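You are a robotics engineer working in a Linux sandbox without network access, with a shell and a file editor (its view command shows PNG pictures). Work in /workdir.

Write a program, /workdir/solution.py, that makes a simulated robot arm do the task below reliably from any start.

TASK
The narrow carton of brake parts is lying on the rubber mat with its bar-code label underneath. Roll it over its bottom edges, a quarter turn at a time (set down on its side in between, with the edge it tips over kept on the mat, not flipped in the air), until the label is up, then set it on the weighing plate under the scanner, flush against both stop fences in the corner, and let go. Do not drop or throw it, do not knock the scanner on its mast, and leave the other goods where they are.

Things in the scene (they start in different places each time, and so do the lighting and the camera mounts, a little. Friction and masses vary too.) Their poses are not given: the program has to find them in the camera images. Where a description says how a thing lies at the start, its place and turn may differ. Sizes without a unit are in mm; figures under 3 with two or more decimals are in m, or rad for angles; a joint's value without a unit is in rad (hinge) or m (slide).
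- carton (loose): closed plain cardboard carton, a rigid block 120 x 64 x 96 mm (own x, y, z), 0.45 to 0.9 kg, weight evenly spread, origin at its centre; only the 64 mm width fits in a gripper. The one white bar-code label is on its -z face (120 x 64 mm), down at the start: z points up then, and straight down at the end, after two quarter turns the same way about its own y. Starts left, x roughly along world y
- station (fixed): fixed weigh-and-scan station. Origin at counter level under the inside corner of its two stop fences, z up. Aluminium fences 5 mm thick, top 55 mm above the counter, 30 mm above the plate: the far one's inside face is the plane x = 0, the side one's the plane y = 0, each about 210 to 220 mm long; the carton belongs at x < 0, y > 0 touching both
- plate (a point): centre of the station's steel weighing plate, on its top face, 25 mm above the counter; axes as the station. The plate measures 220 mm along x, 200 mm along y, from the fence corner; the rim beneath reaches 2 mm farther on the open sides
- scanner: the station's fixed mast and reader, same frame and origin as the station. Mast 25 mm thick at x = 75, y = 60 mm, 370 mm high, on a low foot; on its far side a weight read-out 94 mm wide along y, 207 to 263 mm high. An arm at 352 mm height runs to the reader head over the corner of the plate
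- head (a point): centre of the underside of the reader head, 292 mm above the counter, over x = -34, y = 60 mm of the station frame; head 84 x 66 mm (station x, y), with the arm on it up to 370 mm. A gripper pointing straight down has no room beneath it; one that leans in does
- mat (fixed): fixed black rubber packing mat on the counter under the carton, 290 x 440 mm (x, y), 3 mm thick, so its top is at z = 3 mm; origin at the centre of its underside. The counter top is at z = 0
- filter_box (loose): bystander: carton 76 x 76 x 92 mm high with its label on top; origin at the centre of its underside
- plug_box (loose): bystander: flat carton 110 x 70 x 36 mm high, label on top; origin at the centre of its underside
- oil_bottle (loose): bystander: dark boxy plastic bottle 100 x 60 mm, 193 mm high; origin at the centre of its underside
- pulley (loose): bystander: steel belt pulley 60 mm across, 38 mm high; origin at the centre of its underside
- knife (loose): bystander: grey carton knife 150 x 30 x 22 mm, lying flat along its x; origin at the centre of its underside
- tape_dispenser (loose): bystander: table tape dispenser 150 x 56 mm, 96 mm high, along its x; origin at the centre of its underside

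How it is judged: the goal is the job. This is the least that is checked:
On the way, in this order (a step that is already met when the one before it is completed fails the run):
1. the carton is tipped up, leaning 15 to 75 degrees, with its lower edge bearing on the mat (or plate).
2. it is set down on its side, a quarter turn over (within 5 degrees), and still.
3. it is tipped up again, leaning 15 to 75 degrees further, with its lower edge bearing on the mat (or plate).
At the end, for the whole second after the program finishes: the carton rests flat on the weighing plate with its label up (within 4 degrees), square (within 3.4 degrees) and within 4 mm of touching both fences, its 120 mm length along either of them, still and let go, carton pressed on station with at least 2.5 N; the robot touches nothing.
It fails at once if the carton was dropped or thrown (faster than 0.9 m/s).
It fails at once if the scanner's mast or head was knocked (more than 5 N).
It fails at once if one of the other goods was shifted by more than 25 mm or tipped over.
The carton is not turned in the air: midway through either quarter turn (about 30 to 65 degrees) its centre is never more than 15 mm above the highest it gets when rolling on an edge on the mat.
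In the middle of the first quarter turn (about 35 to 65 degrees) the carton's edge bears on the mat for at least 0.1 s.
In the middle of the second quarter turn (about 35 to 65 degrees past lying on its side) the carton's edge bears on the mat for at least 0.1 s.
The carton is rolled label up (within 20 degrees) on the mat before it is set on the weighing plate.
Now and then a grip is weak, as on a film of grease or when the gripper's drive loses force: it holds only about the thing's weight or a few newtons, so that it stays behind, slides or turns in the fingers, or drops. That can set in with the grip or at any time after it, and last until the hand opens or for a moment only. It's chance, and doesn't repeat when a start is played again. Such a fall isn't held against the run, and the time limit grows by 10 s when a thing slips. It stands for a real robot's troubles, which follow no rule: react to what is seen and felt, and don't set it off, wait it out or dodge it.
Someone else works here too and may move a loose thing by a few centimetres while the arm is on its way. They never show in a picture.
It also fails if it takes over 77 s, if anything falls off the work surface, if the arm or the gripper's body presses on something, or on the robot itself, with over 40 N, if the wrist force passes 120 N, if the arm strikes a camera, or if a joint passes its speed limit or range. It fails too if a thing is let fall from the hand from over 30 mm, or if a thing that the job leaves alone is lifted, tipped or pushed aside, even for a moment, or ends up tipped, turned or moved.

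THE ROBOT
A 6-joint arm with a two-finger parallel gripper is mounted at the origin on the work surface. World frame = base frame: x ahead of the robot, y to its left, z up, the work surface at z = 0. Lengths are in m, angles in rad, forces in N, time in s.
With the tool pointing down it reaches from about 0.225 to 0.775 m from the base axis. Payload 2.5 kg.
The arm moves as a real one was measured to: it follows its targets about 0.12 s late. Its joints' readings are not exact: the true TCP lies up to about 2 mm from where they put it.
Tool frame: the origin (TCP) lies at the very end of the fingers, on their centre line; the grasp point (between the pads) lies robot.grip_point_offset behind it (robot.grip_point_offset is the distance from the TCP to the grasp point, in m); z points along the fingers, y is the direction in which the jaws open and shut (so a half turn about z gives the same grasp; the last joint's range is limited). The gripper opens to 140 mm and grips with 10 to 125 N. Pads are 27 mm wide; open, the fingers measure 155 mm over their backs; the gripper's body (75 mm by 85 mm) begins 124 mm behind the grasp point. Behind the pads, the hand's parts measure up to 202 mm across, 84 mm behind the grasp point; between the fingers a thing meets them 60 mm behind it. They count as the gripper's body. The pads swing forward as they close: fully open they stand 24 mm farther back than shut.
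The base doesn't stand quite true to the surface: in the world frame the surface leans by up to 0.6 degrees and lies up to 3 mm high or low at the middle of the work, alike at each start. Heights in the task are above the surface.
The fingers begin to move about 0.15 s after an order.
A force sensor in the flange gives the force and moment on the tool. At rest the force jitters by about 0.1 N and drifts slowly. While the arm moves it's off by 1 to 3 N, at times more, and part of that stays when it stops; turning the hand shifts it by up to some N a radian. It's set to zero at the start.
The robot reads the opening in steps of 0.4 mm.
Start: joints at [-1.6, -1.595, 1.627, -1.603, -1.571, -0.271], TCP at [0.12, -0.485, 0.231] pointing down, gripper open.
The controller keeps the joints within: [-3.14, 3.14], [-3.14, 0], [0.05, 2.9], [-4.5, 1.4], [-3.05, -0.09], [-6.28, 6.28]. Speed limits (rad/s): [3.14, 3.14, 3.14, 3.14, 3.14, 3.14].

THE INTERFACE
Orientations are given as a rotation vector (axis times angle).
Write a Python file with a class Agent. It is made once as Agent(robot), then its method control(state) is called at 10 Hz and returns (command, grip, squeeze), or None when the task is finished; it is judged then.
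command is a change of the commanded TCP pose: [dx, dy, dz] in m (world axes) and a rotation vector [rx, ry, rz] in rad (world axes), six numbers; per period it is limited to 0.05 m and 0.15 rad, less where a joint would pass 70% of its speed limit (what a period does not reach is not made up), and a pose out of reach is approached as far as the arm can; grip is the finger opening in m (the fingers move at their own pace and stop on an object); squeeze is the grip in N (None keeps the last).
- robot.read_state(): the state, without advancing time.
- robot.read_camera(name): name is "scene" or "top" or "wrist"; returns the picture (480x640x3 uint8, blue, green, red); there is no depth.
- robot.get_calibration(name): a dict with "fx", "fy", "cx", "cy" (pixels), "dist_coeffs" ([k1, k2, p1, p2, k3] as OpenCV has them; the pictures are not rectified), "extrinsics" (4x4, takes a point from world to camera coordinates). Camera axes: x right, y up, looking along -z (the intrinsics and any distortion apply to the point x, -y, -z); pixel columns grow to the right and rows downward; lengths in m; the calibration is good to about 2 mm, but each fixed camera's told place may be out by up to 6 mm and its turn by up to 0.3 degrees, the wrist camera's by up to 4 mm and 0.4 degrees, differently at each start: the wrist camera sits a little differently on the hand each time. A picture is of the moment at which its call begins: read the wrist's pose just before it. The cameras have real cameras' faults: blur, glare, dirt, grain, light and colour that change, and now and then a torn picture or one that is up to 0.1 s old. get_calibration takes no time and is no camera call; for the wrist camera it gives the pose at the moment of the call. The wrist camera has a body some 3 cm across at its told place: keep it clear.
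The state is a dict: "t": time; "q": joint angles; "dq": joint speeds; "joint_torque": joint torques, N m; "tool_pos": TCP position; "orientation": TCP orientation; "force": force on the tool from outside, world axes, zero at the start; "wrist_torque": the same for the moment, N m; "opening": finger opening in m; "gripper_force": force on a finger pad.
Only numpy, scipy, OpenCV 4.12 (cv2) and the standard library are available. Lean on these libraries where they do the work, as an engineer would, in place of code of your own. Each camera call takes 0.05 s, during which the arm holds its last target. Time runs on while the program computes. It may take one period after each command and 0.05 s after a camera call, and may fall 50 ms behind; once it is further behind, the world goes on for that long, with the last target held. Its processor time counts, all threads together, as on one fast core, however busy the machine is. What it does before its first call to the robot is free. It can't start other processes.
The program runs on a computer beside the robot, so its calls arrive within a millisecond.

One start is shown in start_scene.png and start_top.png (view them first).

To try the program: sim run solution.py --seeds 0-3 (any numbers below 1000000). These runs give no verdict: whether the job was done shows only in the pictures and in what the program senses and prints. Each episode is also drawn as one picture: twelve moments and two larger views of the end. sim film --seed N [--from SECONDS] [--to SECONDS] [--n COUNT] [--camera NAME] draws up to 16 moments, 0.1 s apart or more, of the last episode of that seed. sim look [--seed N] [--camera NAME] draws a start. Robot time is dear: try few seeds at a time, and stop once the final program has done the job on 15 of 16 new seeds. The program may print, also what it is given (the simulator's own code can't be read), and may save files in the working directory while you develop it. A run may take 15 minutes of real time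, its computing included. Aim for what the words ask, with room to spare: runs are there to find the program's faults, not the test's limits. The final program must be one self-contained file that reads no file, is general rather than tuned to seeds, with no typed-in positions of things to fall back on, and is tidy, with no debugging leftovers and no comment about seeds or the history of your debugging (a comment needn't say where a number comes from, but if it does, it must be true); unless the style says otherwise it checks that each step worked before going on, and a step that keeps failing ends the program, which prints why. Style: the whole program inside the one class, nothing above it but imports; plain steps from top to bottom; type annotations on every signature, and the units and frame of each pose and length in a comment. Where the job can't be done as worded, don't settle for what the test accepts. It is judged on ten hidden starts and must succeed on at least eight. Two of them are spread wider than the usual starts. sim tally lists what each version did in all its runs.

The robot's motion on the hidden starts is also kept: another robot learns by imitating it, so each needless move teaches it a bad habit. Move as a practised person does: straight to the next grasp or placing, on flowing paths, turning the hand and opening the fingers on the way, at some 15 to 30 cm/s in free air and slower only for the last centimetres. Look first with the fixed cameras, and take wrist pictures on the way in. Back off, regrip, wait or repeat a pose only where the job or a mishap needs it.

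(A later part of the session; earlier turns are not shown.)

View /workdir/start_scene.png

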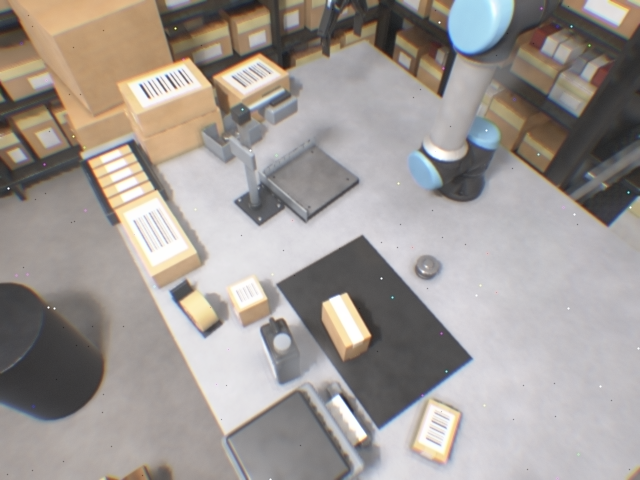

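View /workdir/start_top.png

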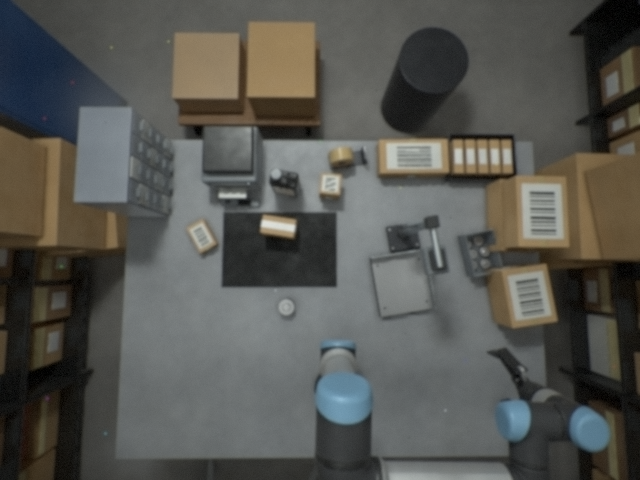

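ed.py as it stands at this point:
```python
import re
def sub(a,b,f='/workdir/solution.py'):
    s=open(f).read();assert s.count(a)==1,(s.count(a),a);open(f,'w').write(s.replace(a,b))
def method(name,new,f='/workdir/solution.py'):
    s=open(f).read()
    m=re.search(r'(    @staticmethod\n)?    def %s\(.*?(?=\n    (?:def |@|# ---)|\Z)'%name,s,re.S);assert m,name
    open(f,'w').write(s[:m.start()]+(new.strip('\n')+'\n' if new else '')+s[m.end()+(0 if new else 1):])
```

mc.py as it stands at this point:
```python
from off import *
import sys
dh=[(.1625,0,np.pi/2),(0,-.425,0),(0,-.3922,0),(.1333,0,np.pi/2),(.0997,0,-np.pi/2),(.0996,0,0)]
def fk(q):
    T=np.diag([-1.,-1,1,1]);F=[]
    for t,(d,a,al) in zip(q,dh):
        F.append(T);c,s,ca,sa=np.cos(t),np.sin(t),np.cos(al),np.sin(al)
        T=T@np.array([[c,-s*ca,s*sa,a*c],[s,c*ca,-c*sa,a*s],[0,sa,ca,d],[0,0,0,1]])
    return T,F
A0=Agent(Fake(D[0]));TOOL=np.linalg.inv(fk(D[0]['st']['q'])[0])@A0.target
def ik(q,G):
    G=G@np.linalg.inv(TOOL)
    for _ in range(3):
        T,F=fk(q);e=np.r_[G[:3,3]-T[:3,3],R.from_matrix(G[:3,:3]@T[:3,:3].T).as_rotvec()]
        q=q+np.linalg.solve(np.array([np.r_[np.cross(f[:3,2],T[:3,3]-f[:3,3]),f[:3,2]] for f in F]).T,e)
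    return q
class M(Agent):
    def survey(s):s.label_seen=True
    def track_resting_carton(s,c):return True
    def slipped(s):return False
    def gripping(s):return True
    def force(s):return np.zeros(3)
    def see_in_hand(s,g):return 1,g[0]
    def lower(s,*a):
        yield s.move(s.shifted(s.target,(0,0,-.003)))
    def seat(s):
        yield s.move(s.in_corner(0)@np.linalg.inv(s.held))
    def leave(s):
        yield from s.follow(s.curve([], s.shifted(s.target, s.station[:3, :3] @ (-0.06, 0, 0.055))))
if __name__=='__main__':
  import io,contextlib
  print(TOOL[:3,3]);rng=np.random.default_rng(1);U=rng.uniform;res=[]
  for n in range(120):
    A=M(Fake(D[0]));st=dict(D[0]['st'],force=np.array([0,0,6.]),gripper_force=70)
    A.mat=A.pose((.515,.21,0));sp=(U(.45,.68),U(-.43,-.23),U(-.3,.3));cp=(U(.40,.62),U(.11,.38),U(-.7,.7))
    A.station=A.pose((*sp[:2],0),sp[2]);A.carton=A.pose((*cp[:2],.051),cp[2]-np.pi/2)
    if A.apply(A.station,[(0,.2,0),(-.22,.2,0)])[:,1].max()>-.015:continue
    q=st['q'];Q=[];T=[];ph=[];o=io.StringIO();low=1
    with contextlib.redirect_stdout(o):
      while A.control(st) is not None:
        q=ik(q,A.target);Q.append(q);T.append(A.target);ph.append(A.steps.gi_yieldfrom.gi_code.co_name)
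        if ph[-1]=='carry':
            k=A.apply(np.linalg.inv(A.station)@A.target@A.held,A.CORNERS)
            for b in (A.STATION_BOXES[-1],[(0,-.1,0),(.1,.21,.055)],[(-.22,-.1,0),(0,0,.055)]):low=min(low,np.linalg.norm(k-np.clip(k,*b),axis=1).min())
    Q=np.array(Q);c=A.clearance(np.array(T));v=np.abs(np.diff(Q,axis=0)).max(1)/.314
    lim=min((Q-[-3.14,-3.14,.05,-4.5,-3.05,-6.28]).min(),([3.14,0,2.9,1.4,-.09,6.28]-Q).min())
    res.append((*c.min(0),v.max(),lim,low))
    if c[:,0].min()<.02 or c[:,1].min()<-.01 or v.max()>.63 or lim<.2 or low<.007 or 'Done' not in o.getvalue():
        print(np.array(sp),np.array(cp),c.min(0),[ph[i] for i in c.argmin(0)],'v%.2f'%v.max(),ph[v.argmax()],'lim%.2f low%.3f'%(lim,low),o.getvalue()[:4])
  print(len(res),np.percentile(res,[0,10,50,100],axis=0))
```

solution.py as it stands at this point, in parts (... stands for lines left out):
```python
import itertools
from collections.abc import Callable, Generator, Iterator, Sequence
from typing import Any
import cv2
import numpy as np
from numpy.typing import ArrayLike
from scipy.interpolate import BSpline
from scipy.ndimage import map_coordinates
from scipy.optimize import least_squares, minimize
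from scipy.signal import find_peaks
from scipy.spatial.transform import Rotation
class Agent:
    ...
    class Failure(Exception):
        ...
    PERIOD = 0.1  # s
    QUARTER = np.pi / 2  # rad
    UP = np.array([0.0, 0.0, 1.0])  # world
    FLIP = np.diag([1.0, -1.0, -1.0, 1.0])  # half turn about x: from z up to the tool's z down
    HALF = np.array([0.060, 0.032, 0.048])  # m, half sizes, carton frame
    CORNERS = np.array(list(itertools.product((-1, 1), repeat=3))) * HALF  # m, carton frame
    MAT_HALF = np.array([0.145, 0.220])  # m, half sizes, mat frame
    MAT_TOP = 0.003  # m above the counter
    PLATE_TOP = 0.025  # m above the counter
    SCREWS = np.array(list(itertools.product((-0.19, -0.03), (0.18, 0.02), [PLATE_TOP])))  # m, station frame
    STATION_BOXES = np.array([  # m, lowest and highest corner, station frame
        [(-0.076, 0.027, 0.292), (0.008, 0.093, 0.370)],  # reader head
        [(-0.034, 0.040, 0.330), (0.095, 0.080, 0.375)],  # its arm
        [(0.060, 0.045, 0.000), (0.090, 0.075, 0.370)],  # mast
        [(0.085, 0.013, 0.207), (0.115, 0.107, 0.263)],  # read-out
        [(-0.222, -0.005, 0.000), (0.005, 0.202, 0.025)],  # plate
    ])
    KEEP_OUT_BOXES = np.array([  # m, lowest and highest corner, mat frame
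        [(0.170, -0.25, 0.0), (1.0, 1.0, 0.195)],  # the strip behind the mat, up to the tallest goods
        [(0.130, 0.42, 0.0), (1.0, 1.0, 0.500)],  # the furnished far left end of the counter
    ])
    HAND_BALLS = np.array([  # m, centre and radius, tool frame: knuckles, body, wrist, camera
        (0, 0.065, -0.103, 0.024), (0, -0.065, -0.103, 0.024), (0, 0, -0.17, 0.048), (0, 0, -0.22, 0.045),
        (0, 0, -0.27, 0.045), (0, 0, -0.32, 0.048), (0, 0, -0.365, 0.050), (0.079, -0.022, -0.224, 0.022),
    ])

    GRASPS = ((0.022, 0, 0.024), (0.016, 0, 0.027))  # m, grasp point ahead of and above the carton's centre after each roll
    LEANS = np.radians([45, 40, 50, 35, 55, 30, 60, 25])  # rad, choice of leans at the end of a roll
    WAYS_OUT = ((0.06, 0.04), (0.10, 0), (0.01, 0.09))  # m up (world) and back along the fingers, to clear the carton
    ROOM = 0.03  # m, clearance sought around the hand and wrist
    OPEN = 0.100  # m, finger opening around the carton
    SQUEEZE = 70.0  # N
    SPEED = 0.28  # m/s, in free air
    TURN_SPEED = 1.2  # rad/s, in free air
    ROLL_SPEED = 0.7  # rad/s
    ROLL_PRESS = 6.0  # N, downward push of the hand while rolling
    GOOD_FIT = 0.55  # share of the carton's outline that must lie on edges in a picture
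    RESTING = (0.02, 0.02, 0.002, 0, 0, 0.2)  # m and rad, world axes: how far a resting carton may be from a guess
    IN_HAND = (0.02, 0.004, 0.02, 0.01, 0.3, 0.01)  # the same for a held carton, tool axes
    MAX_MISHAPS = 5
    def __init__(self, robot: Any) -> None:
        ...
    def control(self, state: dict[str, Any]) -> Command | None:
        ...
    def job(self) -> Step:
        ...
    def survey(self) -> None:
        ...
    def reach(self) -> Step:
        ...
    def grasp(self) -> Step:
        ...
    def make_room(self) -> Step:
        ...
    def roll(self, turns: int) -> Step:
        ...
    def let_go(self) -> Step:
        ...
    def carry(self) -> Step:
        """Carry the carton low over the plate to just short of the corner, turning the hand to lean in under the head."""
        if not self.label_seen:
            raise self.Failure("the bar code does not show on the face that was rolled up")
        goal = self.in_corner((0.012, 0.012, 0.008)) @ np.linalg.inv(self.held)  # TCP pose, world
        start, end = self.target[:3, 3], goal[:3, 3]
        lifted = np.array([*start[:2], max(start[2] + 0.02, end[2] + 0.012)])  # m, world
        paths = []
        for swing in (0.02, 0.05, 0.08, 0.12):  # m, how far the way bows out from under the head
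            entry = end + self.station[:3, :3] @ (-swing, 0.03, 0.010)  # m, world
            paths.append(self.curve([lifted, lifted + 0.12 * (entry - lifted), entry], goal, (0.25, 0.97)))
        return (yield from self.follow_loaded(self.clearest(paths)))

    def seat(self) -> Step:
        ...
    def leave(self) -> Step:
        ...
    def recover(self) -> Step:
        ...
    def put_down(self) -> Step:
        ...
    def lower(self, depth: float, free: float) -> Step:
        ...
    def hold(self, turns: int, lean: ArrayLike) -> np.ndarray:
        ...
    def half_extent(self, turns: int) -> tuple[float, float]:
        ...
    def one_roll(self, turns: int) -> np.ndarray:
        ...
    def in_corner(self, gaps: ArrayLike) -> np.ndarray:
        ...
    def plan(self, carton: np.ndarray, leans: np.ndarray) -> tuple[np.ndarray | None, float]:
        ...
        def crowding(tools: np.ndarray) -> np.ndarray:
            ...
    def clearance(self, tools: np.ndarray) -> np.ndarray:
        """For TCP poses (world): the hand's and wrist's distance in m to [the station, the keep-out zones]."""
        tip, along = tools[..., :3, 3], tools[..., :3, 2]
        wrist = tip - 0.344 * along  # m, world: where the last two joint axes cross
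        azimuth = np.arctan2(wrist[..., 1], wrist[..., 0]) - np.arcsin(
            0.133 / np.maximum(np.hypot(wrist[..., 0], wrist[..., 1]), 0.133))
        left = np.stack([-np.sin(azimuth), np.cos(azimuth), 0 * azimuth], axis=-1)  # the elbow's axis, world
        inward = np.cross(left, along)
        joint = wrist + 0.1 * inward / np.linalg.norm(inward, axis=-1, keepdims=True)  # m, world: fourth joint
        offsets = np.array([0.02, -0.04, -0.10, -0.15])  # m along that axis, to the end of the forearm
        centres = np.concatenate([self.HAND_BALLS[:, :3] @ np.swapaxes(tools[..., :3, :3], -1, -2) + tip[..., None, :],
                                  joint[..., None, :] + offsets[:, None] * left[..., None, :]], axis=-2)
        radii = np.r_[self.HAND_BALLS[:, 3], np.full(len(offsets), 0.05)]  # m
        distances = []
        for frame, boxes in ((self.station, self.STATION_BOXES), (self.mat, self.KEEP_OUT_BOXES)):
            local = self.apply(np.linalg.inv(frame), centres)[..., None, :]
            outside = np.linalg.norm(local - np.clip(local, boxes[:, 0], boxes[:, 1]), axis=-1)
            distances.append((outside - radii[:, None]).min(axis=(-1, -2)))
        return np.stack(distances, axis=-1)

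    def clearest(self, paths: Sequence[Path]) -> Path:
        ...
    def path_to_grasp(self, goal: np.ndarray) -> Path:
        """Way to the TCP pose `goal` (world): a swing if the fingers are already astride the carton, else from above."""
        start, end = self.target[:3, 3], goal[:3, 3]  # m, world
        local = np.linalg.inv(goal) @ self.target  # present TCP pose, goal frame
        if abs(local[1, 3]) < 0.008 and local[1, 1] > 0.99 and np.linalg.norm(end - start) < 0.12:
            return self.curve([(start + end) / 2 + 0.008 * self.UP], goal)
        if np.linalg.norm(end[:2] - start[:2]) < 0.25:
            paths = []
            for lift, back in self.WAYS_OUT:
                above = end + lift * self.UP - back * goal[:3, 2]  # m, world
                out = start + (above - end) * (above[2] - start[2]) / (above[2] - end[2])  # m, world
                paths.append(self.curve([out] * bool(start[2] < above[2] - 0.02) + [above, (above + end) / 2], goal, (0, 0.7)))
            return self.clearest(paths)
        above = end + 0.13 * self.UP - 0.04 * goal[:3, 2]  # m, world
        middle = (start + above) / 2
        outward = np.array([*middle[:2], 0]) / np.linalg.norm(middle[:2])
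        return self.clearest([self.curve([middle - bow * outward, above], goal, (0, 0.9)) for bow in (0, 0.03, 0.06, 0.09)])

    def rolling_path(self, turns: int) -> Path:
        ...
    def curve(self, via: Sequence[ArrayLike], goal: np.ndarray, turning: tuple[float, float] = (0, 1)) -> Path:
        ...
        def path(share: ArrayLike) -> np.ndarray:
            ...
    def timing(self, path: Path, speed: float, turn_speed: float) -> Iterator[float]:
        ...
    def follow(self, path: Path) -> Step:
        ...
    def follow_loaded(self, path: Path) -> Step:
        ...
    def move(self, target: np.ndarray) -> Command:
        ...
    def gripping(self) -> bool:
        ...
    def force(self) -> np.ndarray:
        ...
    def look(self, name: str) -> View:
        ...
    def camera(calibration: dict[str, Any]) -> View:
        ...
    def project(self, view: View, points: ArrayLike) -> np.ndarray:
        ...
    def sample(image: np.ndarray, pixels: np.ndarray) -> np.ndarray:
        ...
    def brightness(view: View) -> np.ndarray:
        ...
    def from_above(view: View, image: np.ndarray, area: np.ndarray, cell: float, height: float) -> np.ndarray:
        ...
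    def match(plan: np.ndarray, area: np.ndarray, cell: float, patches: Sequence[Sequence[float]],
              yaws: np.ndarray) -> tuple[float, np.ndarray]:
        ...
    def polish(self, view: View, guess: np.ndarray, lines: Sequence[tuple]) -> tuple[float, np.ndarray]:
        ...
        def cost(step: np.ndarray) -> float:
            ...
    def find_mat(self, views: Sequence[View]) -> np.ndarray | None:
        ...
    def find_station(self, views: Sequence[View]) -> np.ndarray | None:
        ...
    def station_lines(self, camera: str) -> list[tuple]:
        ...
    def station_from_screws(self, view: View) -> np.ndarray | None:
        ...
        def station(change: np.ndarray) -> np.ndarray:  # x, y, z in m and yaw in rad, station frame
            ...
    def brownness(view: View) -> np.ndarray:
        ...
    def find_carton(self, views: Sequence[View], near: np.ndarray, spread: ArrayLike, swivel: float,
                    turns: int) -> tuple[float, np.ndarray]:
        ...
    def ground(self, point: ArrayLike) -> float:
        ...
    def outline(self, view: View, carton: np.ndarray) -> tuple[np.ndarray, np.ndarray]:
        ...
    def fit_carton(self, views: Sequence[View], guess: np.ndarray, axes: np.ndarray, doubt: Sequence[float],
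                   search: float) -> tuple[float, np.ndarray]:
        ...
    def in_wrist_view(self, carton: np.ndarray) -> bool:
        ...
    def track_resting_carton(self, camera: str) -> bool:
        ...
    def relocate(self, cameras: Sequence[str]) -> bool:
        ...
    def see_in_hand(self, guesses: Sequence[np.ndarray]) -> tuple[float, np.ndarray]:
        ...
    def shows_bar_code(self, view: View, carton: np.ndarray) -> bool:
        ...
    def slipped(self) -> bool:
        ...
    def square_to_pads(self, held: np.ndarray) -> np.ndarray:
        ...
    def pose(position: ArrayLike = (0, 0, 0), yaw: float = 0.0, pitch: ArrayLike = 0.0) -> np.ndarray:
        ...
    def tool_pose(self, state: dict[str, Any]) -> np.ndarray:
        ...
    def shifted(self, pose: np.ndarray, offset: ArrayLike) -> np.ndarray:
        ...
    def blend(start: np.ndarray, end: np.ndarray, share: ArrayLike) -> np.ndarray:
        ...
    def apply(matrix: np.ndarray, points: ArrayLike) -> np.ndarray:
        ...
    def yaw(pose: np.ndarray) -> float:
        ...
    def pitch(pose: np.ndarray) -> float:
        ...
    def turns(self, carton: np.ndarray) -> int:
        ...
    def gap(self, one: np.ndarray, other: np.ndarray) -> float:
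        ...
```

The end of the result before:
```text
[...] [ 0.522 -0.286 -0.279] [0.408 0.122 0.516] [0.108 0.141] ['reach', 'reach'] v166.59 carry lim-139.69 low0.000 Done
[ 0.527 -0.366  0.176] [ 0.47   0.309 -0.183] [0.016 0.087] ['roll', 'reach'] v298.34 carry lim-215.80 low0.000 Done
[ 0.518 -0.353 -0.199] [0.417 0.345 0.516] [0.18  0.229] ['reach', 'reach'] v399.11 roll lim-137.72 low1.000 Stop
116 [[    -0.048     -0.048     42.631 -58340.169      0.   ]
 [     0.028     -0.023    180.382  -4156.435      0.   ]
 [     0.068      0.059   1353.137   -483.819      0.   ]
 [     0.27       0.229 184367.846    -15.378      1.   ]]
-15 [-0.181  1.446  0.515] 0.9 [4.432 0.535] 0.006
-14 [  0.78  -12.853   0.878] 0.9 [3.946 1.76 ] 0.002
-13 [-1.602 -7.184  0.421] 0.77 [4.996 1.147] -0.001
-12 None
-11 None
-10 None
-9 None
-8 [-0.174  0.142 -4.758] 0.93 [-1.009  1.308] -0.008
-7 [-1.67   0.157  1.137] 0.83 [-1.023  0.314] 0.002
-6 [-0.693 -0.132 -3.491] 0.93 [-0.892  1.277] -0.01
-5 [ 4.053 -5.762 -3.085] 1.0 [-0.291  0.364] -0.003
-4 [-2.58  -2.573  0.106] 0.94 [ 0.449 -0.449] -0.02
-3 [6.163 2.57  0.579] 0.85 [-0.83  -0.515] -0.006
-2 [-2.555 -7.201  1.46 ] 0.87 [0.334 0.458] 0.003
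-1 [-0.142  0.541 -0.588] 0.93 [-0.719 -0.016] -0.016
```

```bash
cd /workdir; sed -i "s/        q=ik(q,A.target);/        st.update(tool_pos=A.target[:3,3],orientation=R.from_matrix(A.target[:3,:3]).as_rotvec());q=ik(q,A.target);/" mc.py; python3 mc.py | tail -50
```

```text
[-0.001 -0.     0.244]
[ 0.497 -0.378  0.15 ] [0.462 0.241 0.673] [0.048 0.141] ['carry', 'roll'] v0.48 make_room lim0.66 low0.000 Done
[ 0.569 -0.407  0.074] [0.571 0.276 0.584] [0.058 0.041] ['carry', 'reach'] v0.46 make_room lim0.68 low0.000 Done
[ 0.459 -0.324 -0.024] [0.414 0.283 0.494] [0.016 0.058] ['carry', 'roll'] v0.56 reach lim0.41 low0.008 Done
[ 0.586 -0.378  0.204] [0.512 0.248 0.354] [0.058 0.081] ['carry', 'reach'] v0.41 reach lim0.69 low0.000 Done
[ 0.484 -0.266  0.11 ] [0.573 0.162 0.423] [0.013 0.065] ['carry', 'make_room'] v0.45 reach lim0.52 low0.000 Done
[ 0.494 -0.414  0.213] [ 0.589  0.347 -0.039] [0.055 0.004] ['carry', 'reach'] v0.38 reach lim0.54 low0.000 Done
[ 0.513 -0.429  0.087] [ 0.558  0.336 -0.305] [0.062 0.02 ] ['seat', 'reach'] v0.40 reach lim0.46 low0.000 Done
[ 0.5   -0.302  0.183] [ 0.612  0.151 -0.025] [ 0.027 -0.018] ['carry', 'reach'] v0.39 reach lim0.61 low0.000 Done
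[ 0.474 -0.303 -0.072] [ 0.56   0.287 -0.096] [0.019 0.029] ['carry', 'reach'] v0.47 carry lim0.36 low0.008 Done
[ 0.493 -0.352 -0.161] [0.585 0.215 0.665] [0.036 0.068] ['roll', 'make_room'] v0.60 make_room lim0.52 low0.004 Done
[ 0.496 -0.232  0.155] [ 0.479  0.283 -0.167] [0.019 0.094] ['carry', 'reach'] v0.46 reach lim0.49 low0.008 Done
[ 0.622 -0.341 -0.174] [ 0.599  0.115 -0.275] [ 0.035 -0.019] ['roll', 'reach'] v0.38 reach lim0.61 low0.008 Done
[ 0.479 -0.385  0.037] [0.485 0.324 0.147] [0.05  0.071] ['carry', 'roll'] v0.44 reach lim0.59 low0.000 Done
[ 0.461 -0.395 -0.185] [0.518 0.232 0.64 ] [0.046 0.081] ['roll', 'make_room'] v0.53 make_room lim0.54 low0.003 Done
[ 0.669 -0.271  0.103] [ 0.586  0.363 -0.668] [ 0.057 -0.018] ['carry', 'reach'] v2.80 reach lim-0.04 low0.008 Done
[ 0.516 -0.41   0.145] [ 0.543  0.274 -0.652] [0.046 0.025] ['carry', 'reach'] v0.42 reach lim0.63 low0.000 Done
[ 0.5   -0.347 -0.022] [ 0.595  0.195 -0.67 ] [ 0.024 -0.024] ['carry', 'reach'] v0.39 reach lim0.50 low0.008 Done
[ 0.64  -0.418 -0.244] [ 0.612  0.313 -0.227] [ 0.062 -0.024] ['seat', 'reach'] v1.27 reach lim-2.22 low0.008 Done
[ 0.48  -0.353 -0.096] [ 0.592  0.223 -0.585] [ 0.025 -0.023] ['carry', 'reach'] v0.38 reach lim0.44 low0.008 Done
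[ 0.622 -0.405  0.184] [0.583 0.158 0.178] [0.06  0.029] ['carry', 'make_room'] v0.38 reach lim0.59 low0.000 Done
[ 0.495 -0.381 -0.004] [0.515 0.239 0.058] [0.034 0.066] ['roll', 'roll'] v0.41 reach lim0.54 low0.000 Done
[ 0.499 -0.274 -0.133] [ 0.601  0.249 -0.275] [ 0.035 -0.02 ] ['roll', 'reach'] v0.38 reach lim0.38 low0.008 Done
[ 0.642 -0.42   0.197] [0.579 0.359 0.23 ] [0.062 0.036] ['seat', 'make_room'] v0.38 reach lim0.65 low0.000 Done
[ 0.487 -0.342 -0.036] [0.539 0.213 0.246] [0.017 0.078] ['carry', 'make_room'] v0.38 reach lim0.46 low0.008 Done
[ 0.495 -0.335 -0.068] [ 0.535  0.178 -0.559] [0.015 0.031] ['carry', 'reach'] v0.43 reach lim0.45 low0.008 Done
[ 0.56  -0.302 -0.07 ] [ 0.617  0.22  -0.28 ] [ 0.027 -0.024] ['carry', 'reach'] v0.42 reach lim0.54 low0.008 Done
[ 0.542 -0.36   0.284] [ 0.437  0.276 -0.646] [0.059 0.091] ['carry', 'reach'] v0.52 reach lim0.72 low0.000 Done
[ 0.471 -0.388  0.295] [ 0.56   0.344 -0.631] [0.047 0.009] ['carry', 'reach'] v0.42 reach lim0.46 low0.000 Done
[ 0.615 -0.319 -0.046] [ 0.602  0.341 -0.391] [ 0.062 -0.025] ['seat', 'make_room'] v260.33 roll lim-140.44 low0.008 Done
[ 0.455 -0.397 -0.113] [0.517 0.208 0.536] [0.046 0.081] ['roll', 'roll'] v0.55 make_room lim0.57 low0.000 Done
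[ 0.498 -0.318  0.167] [ 0.605  0.346 -0.51 ] [ 0.034 -0.024] ['roll', 'reach'] v5.43 reach lim-1.69 low0.000 Done
[ 0.535 -0.365  0.13 ] [0.47  0.297 0.054] [0.056 0.111] ['carry', 'roll'] v0.45 reach lim0.66 low0.000 Done
[ 0.482 -0.345  0.021] [ 0.496  0.271 -0.002] [0.035 0.1  ] ['carry', 'reach'] v0.43 reach lim0.57 low0.000 Done
[ 0.525 -0.241  0.28 ] [0.618 0.121 0.457] [0.014 0.026] ['carry', 'make_room'] v0.54 make_room lim0.35 low0.000 Done
[ 0.656 -0.376  0.292] [ 0.486  0.244 -0.448] [0.062 0.079] ['seat', 'reach'] v0.47 reach lim0.70 low0.003 Done
[ 0.504 -0.423  0.162] [ 0.609  0.171 -0.472] [ 0.046 -0.024] ['carry', 'reach'] v0.38 reach lim0.66 low0.000 Done
[ 0.53  -0.413  0.09 ] [0.481 0.262 0.568] [0.062 0.121] ['seat', 'roll'] v0.45 reach lim0.70 low0.000 Done
[ 0.474 -0.325  0.214] [ 0.495  0.111 -0.403] [0.028 0.072] ['carry', 'reach'] v0.49 reach lim0.60 low0.005 Done
[ 0.55  -0.269 -0.159] [ 0.587  0.302 -0.419] [ 0.025 -0.013] ['carry', 'reach'] v0.38 reach lim0.36 low0.008 Done
[ 0.506 -0.371  0.274] [0.48  0.188 0.308] [0.042 0.121] ['carry', 'make_room'] v0.44 reach lim0.71 low0.000 Done
[ 0.549 -0.253  0.201] [0.605 0.23  0.322] [0.022 0.024] ['carry', 'make_room'] v0.39 reach lim0.44 low0.000 Done
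[ 0.549 -0.374  0.091] [ 0.608  0.327 -0.301] [ 0.055 -0.024] ['carry', 'reach'] v415.77 make_room lim-143.59 low0.000 Done
[ 0.502 -0.276  0.123] [0.59  0.15  0.506] [0.017 0.053] ['carry', 'make_room'] v0.38 reach lim0.56 low0.000 Done
[ 0.55  -0.375 -0.094] [ 0.619  0.368 -0.583] [ 0.062 -0.033] ['seat', 'reach'] v911.46 reach lim-501.26 low0.007 Done
[ 0.527 -0.366  0.176] [ 0.47   0.309 -0.183] [0.062 0.087] ['seat', 'reach'] v0.46 reach lim0.60 low0.000 Done
116 [[   0.013   -0.033    0.382 -501.258    0.   ]
 [   0.025   -0.018    0.387    0.386    0.   ]
 [   0.046    0.06     0.464    0.55     0.008]
 [   0.062    0.171  911.46     0.735    0.008]]
```

```bash
cd /workdir; python3 - <<'E'
from ed import *
sub("[45, 40, 50, 35, 55, 30, 60, 25]","np.arange(25, 71, 5)")
sub("@ (3, 1)","@ (3, 1, 3)")
sub("""the hand's and wrist's distance in m to [the station, the keep-out zones].""","""the hand's and wrist's distance in m to [the station, the keep-out zones, the arm's reach].""")
sub("""        return np.stack(distances, axis=-1)""","""        stretch = np.linalg.norm(joint - 0.133 * left - 0.163 * self.UP, axis=-1)  # m from the shoulder
        return np.stack([*distances, 0.817 - stretch], axis=-1)""")
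sub("""        for swing in (0.02, 0.05, 0.08, 0.12):  # m, how far the way bows out from under the head
            entry = end + self.station[:3, :3] @ (-swing, 0.03, 0.010)  # m, world
            paths.append(self.curve([lifted, lifted + 0.12 * (entry - lifted), entry], goal, (0.25, 0.97)))
""","""        for bow, turning in ((0.02, (0.2, 0.9)), (0.05, (0.15, 0.85)), (0.07, (0.1, 0.75)), (0.09, (0.05, 0.65))):
            entry = end + self.station[:3, :3] @ (-bow, 0.05, 0.010) * min(np.linalg.norm(end - start) / 0.2, 1)  # m, world
            paths.append(self.curve([lifted, lifted + 0.12 * (entry - lifted), entry], goal, turning))
""")
sub("        paths = []\n        for bow","        paths = []  # ever wider round the head (m), and turning ever sooner\n        for bow")
E
sed -i 's/c\[:,1\].min()<-.01/c[:,1].min()<-.026/; s/c\[:,0\].min()<.02 /c[:,0].min()<.025 /' mc.py; python3 mc.py | tail -50
```

```text
[ 0.459 -0.324 -0.024] [0.414 0.283 0.494] [0.036 0.058 0.259] ['carry', 'roll', 'reach'] v0.56 reach lim0.41 low0.000 Done
[ 0.586 -0.378  0.204] [0.512 0.248 0.354] [0.062 0.081 0.153] ['seat', 'reach', 'make_room'] v0.41 reach lim0.68 low0.000 Done
[ 0.484 -0.266  0.11 ] [0.573 0.162 0.423] [0.03  0.065 0.131] ['carry', 'make_room', 'make_room'] v0.45 reach lim0.49 low0.000 Done
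[ 0.494 -0.414  0.213] [ 0.589  0.347 -0.039] [0.055 0.004 0.103] ['carry', 'reach', 'reach'] v0.40 reach lim0.44 low0.000 Done
[ 0.513 -0.429  0.087] [ 0.558  0.336 -0.305] [0.062 0.025 0.075] ['seat', 'reach', 'reach'] v0.41 reach lim0.32 low0.000 Done
[ 0.5   -0.302  0.183] [ 0.612  0.151 -0.025] [ 0.036 -0.018  0.142] ['seat', 'reach', 'reach'] v0.39 reach lim0.53 low0.000 Done
[ 0.673 -0.275  0.175] [0.567 0.271 0.585] [0.036 0.041 0.126] ['seat', 'carry', 'make_room'] v0.47 make_room lim0.59 low0.007 Done
[ 0.566 -0.273 -0.123] [ 0.569  0.252 -0.491] [-0.005  0.009  0.123] ['reach', 'reach', 'reach'] v0.42 reach lim0.55 low0.008 Done
[ 0.493 -0.352 -0.161] [0.585 0.215 0.665] [0.036 0.068 0.153] ['roll', 'make_room', 'make_room'] v0.60 make_room lim0.47 low0.003 Done
[ 0.496 -0.232  0.155] [ 0.479  0.283 -0.167] [0.036 0.094 0.115] ['seat', 'reach', 'reach'] v0.46 reach lim0.44 low0.000 Done
[ 0.479 -0.385  0.037] [0.485 0.324 0.147] [0.06  0.071 0.142] ['roll', 'roll', 'reach'] v0.44 reach lim0.50 low0.000 Done
[ 0.467 -0.237  0.024] [0.57  0.253 0.156] [0.036 0.04  0.151] ['seat', 'reach', 'reach'] v0.46 reach lim0.42 low0.000 Done
[ 0.458 -0.393  0.105] [0.526 0.153 0.633] [0.049 0.061 0.14 ] ['seat', 'roll', 'make_room'] v0.54 make_room lim0.52 low0.000 Done
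[ 0.461 -0.395 -0.185] [0.518 0.232 0.64 ] [0.046 0.081 0.153] ['roll', 'make_room', 'make_room'] v0.53 make_room lim0.48 low0.003 Done
[ 0.516 -0.41   0.145] [ 0.543  0.274 -0.652] [0.037 0.029 0.098] ['roll', 'reach', 'reach'] v0.41 reach lim0.58 low0.000 Done
[ 0.599 -0.241 -0.09 ] [ 0.566  0.128 -0.467] [0.001 0.013 0.177] ['roll', 'reach', 'reach'] v1.18 carry lim-0.13 low0.008 Done
[ 0.514 -0.32   0.034] [0.51  0.225 0.106] [0.046 0.095 0.165] ['carry', 'make_room', 'make_room'] v0.41 reach lim0.51 low0.000 Done
[ 0.513 -0.315  0.183] [0.459 0.186 0.454] [0.049 0.141 0.19 ] ['seat', 'reach', 'make_room'] v0.47 reach lim0.55 low0.000 Done
[ 0.622 -0.405  0.184] [0.583 0.158 0.178] [0.062 0.029 0.098] ['seat', 'make_room', 'make_room'] v0.38 reach lim0.59 low0.000 Done
[ 0.495 -0.381 -0.004] [0.515 0.239 0.058] [0.034 0.066 0.169] ['roll', 'roll', 'reach'] v0.41 reach lim0.54 low0.000 Done
[ 0.642 -0.42   0.197] [0.579 0.359 0.23 ] [0.062 0.036 0.067] ['seat', 'make_room', 'make_room'] v0.38 reach lim0.65 low0.000 Done
[ 0.487 -0.342 -0.036] [0.539 0.213 0.246] [0.031 0.078 0.165] ['carry', 'make_room', 'make_room'] v0.38 reach lim0.42 low0.000 Done
[ 0.497 -0.359  0.026] [0.494 0.143 0.652] [0.045 0.101 0.165] ['roll', 'roll', 'make_room'] v0.54 make_room lim0.48 low0.000 Done
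[ 0.56  -0.302 -0.07 ] [ 0.617  0.22  -0.28 ] [ 0.031 -0.024  0.04 ] ['roll', 'reach', 'reach'] v0.42 reach lim0.59 low0.000 Done
[ 0.542 -0.36   0.284] [ 0.437  0.276 -0.646] [0.062 0.091 0.089] ['seat', 'reach', 'reach'] v0.52 reach lim0.61 low0.000 Done
[ 0.471 -0.388  0.295] [ 0.56   0.344 -0.631] [0.045 0.017 0.076] ['carry', 'reach', 'reach'] v0.40 reach lim0.44 low0.000 Done
[ 0.455 -0.397 -0.113] [0.517 0.208 0.536] [0.046 0.081 0.153] ['roll', 'roll', 'make_room'] v0.55 make_room lim0.49 low0.000 Done
[ 0.498 -0.318  0.167] [ 0.605  0.346 -0.51 ] [ 0.039 -0.024  0.026] ['roll', 'reach', 'reach'] v0.40 reach lim0.46 low0.000 Done
[ 0.535 -0.365  0.13 ] [0.47  0.297 0.054] [0.062 0.111 0.151] ['seat', 'roll', 'reach'] v0.45 reach lim0.56 low0.000 Done
[ 0.482 -0.345  0.021] [ 0.496  0.271 -0.002] [0.035 0.1   0.145] ['roll', 'reach', 'reach'] v0.43 reach lim0.50 low0.000 Done
[ 0.525 -0.241  0.28 ] [0.618 0.121 0.457] [0.033 0.026 0.073] ['roll', 'make_room', 'make_room'] v0.54 make_room lim0.35 low0.000 Done
[ 0.665 -0.25   0.129] [0.549 0.304 0.105] [0.036 0.02  0.062] ['seat', 'roll', 'reach'] v0.43 reach lim0.55 low0.003 Done
[ 0.491 -0.266 -0.12 ] [ 0.54   0.206 -0.4  ] [0.036 0.03  0.102] ['seat', 'reach', 'reach'] v0.44 reach lim0.45 low0.007 Done
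[ 0.656 -0.376  0.292] [ 0.486  0.244 -0.448] [0.062 0.079 0.095] ['seat', 'reach', 'reach'] v0.47 reach lim0.70 low0.004 Done
[ 0.504 -0.423  0.162] [ 0.609  0.171 -0.472] [ 0.056 -0.024  0.073] ['carry', 'reach', 'reach'] v0.38 reach lim0.65 low0.000 Done
[ 0.53  -0.413  0.09 ] [0.481 0.262 0.568] [0.062 0.121 0.178] ['seat', 'roll', 'make_room'] v0.45 reach lim0.59 low0.000 Done
[ 0.648 -0.246  0.261] [ 0.53   0.246 -0.647] [0.015 0.043 0.121] ['reach', 'reach', 'reach'] v0.42 reach lim0.61 low0.008 Done
[ 0.474 -0.325  0.214] [ 0.495  0.111 -0.403] [0.033 0.072 0.17 ] ['roll', 'reach', 'make_room'] v0.49 reach lim0.55 low0.000 Done
[ 0.5   -0.31   0.018] [0.498 0.267 0.44 ] [0.034 0.101 0.165] ['roll', 'make_room', 'make_room'] v0.43 reach lim0.48 low0.000 Done
[ 0.595 -0.266  0.26 ] [0.436 0.332 0.386] [0.036 0.066 0.214] ['seat', 'roll', 'reach'] v0.50 reach lim0.48 low0.000 Done
[ 0.506 -0.371  0.274] [0.48  0.188 0.308] [0.059 0.121 0.178] ['carry', 'make_room', 'make_room'] v0.44 reach lim0.62 low0.000 Done
[ 0.481 -0.333 -0.085] [0.52  0.273 0.196] [0.033 0.093 0.165] ['roll', 'make_room', 'make_room'] v0.40 reach lim0.45 low0.000 Done
[ 0.549 -0.253  0.201] [0.605 0.23  0.322] [0.036 0.024 0.061] ['seat', 'make_room', 'make_room'] v0.39 reach lim0.44 low0.000 Done
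[ 0.549 -0.374  0.091] [ 0.608  0.327 -0.301] [ 0.062 -0.024  0.014] ['seat', 'reach', 'reach'] v0.48 reach lim0.33 low0.000 Done
[ 0.502 -0.276  0.123] [0.59  0.15  0.506] [0.036 0.053 0.19 ] ['seat', 'make_room', 'make_room'] v0.38 reach lim0.48 low0.000 Done
[ 0.527 -0.366  0.176] [ 0.47   0.309 -0.183] [0.062 0.087 0.1  ] ['seat', 'reach', 'reach'] v0.46 reach lim0.50 low0.001 Done
116 [[-0.005 -0.024  0.014  0.382 -0.134  0.   ]
 [ 0.033 -0.012  0.051  0.402  0.342  0.   ]
 [ 0.047  0.06   0.131  0.455  0.505  0.008]
 [ 0.062  0.174  0.259  1.177  0.729  0.008]]
```

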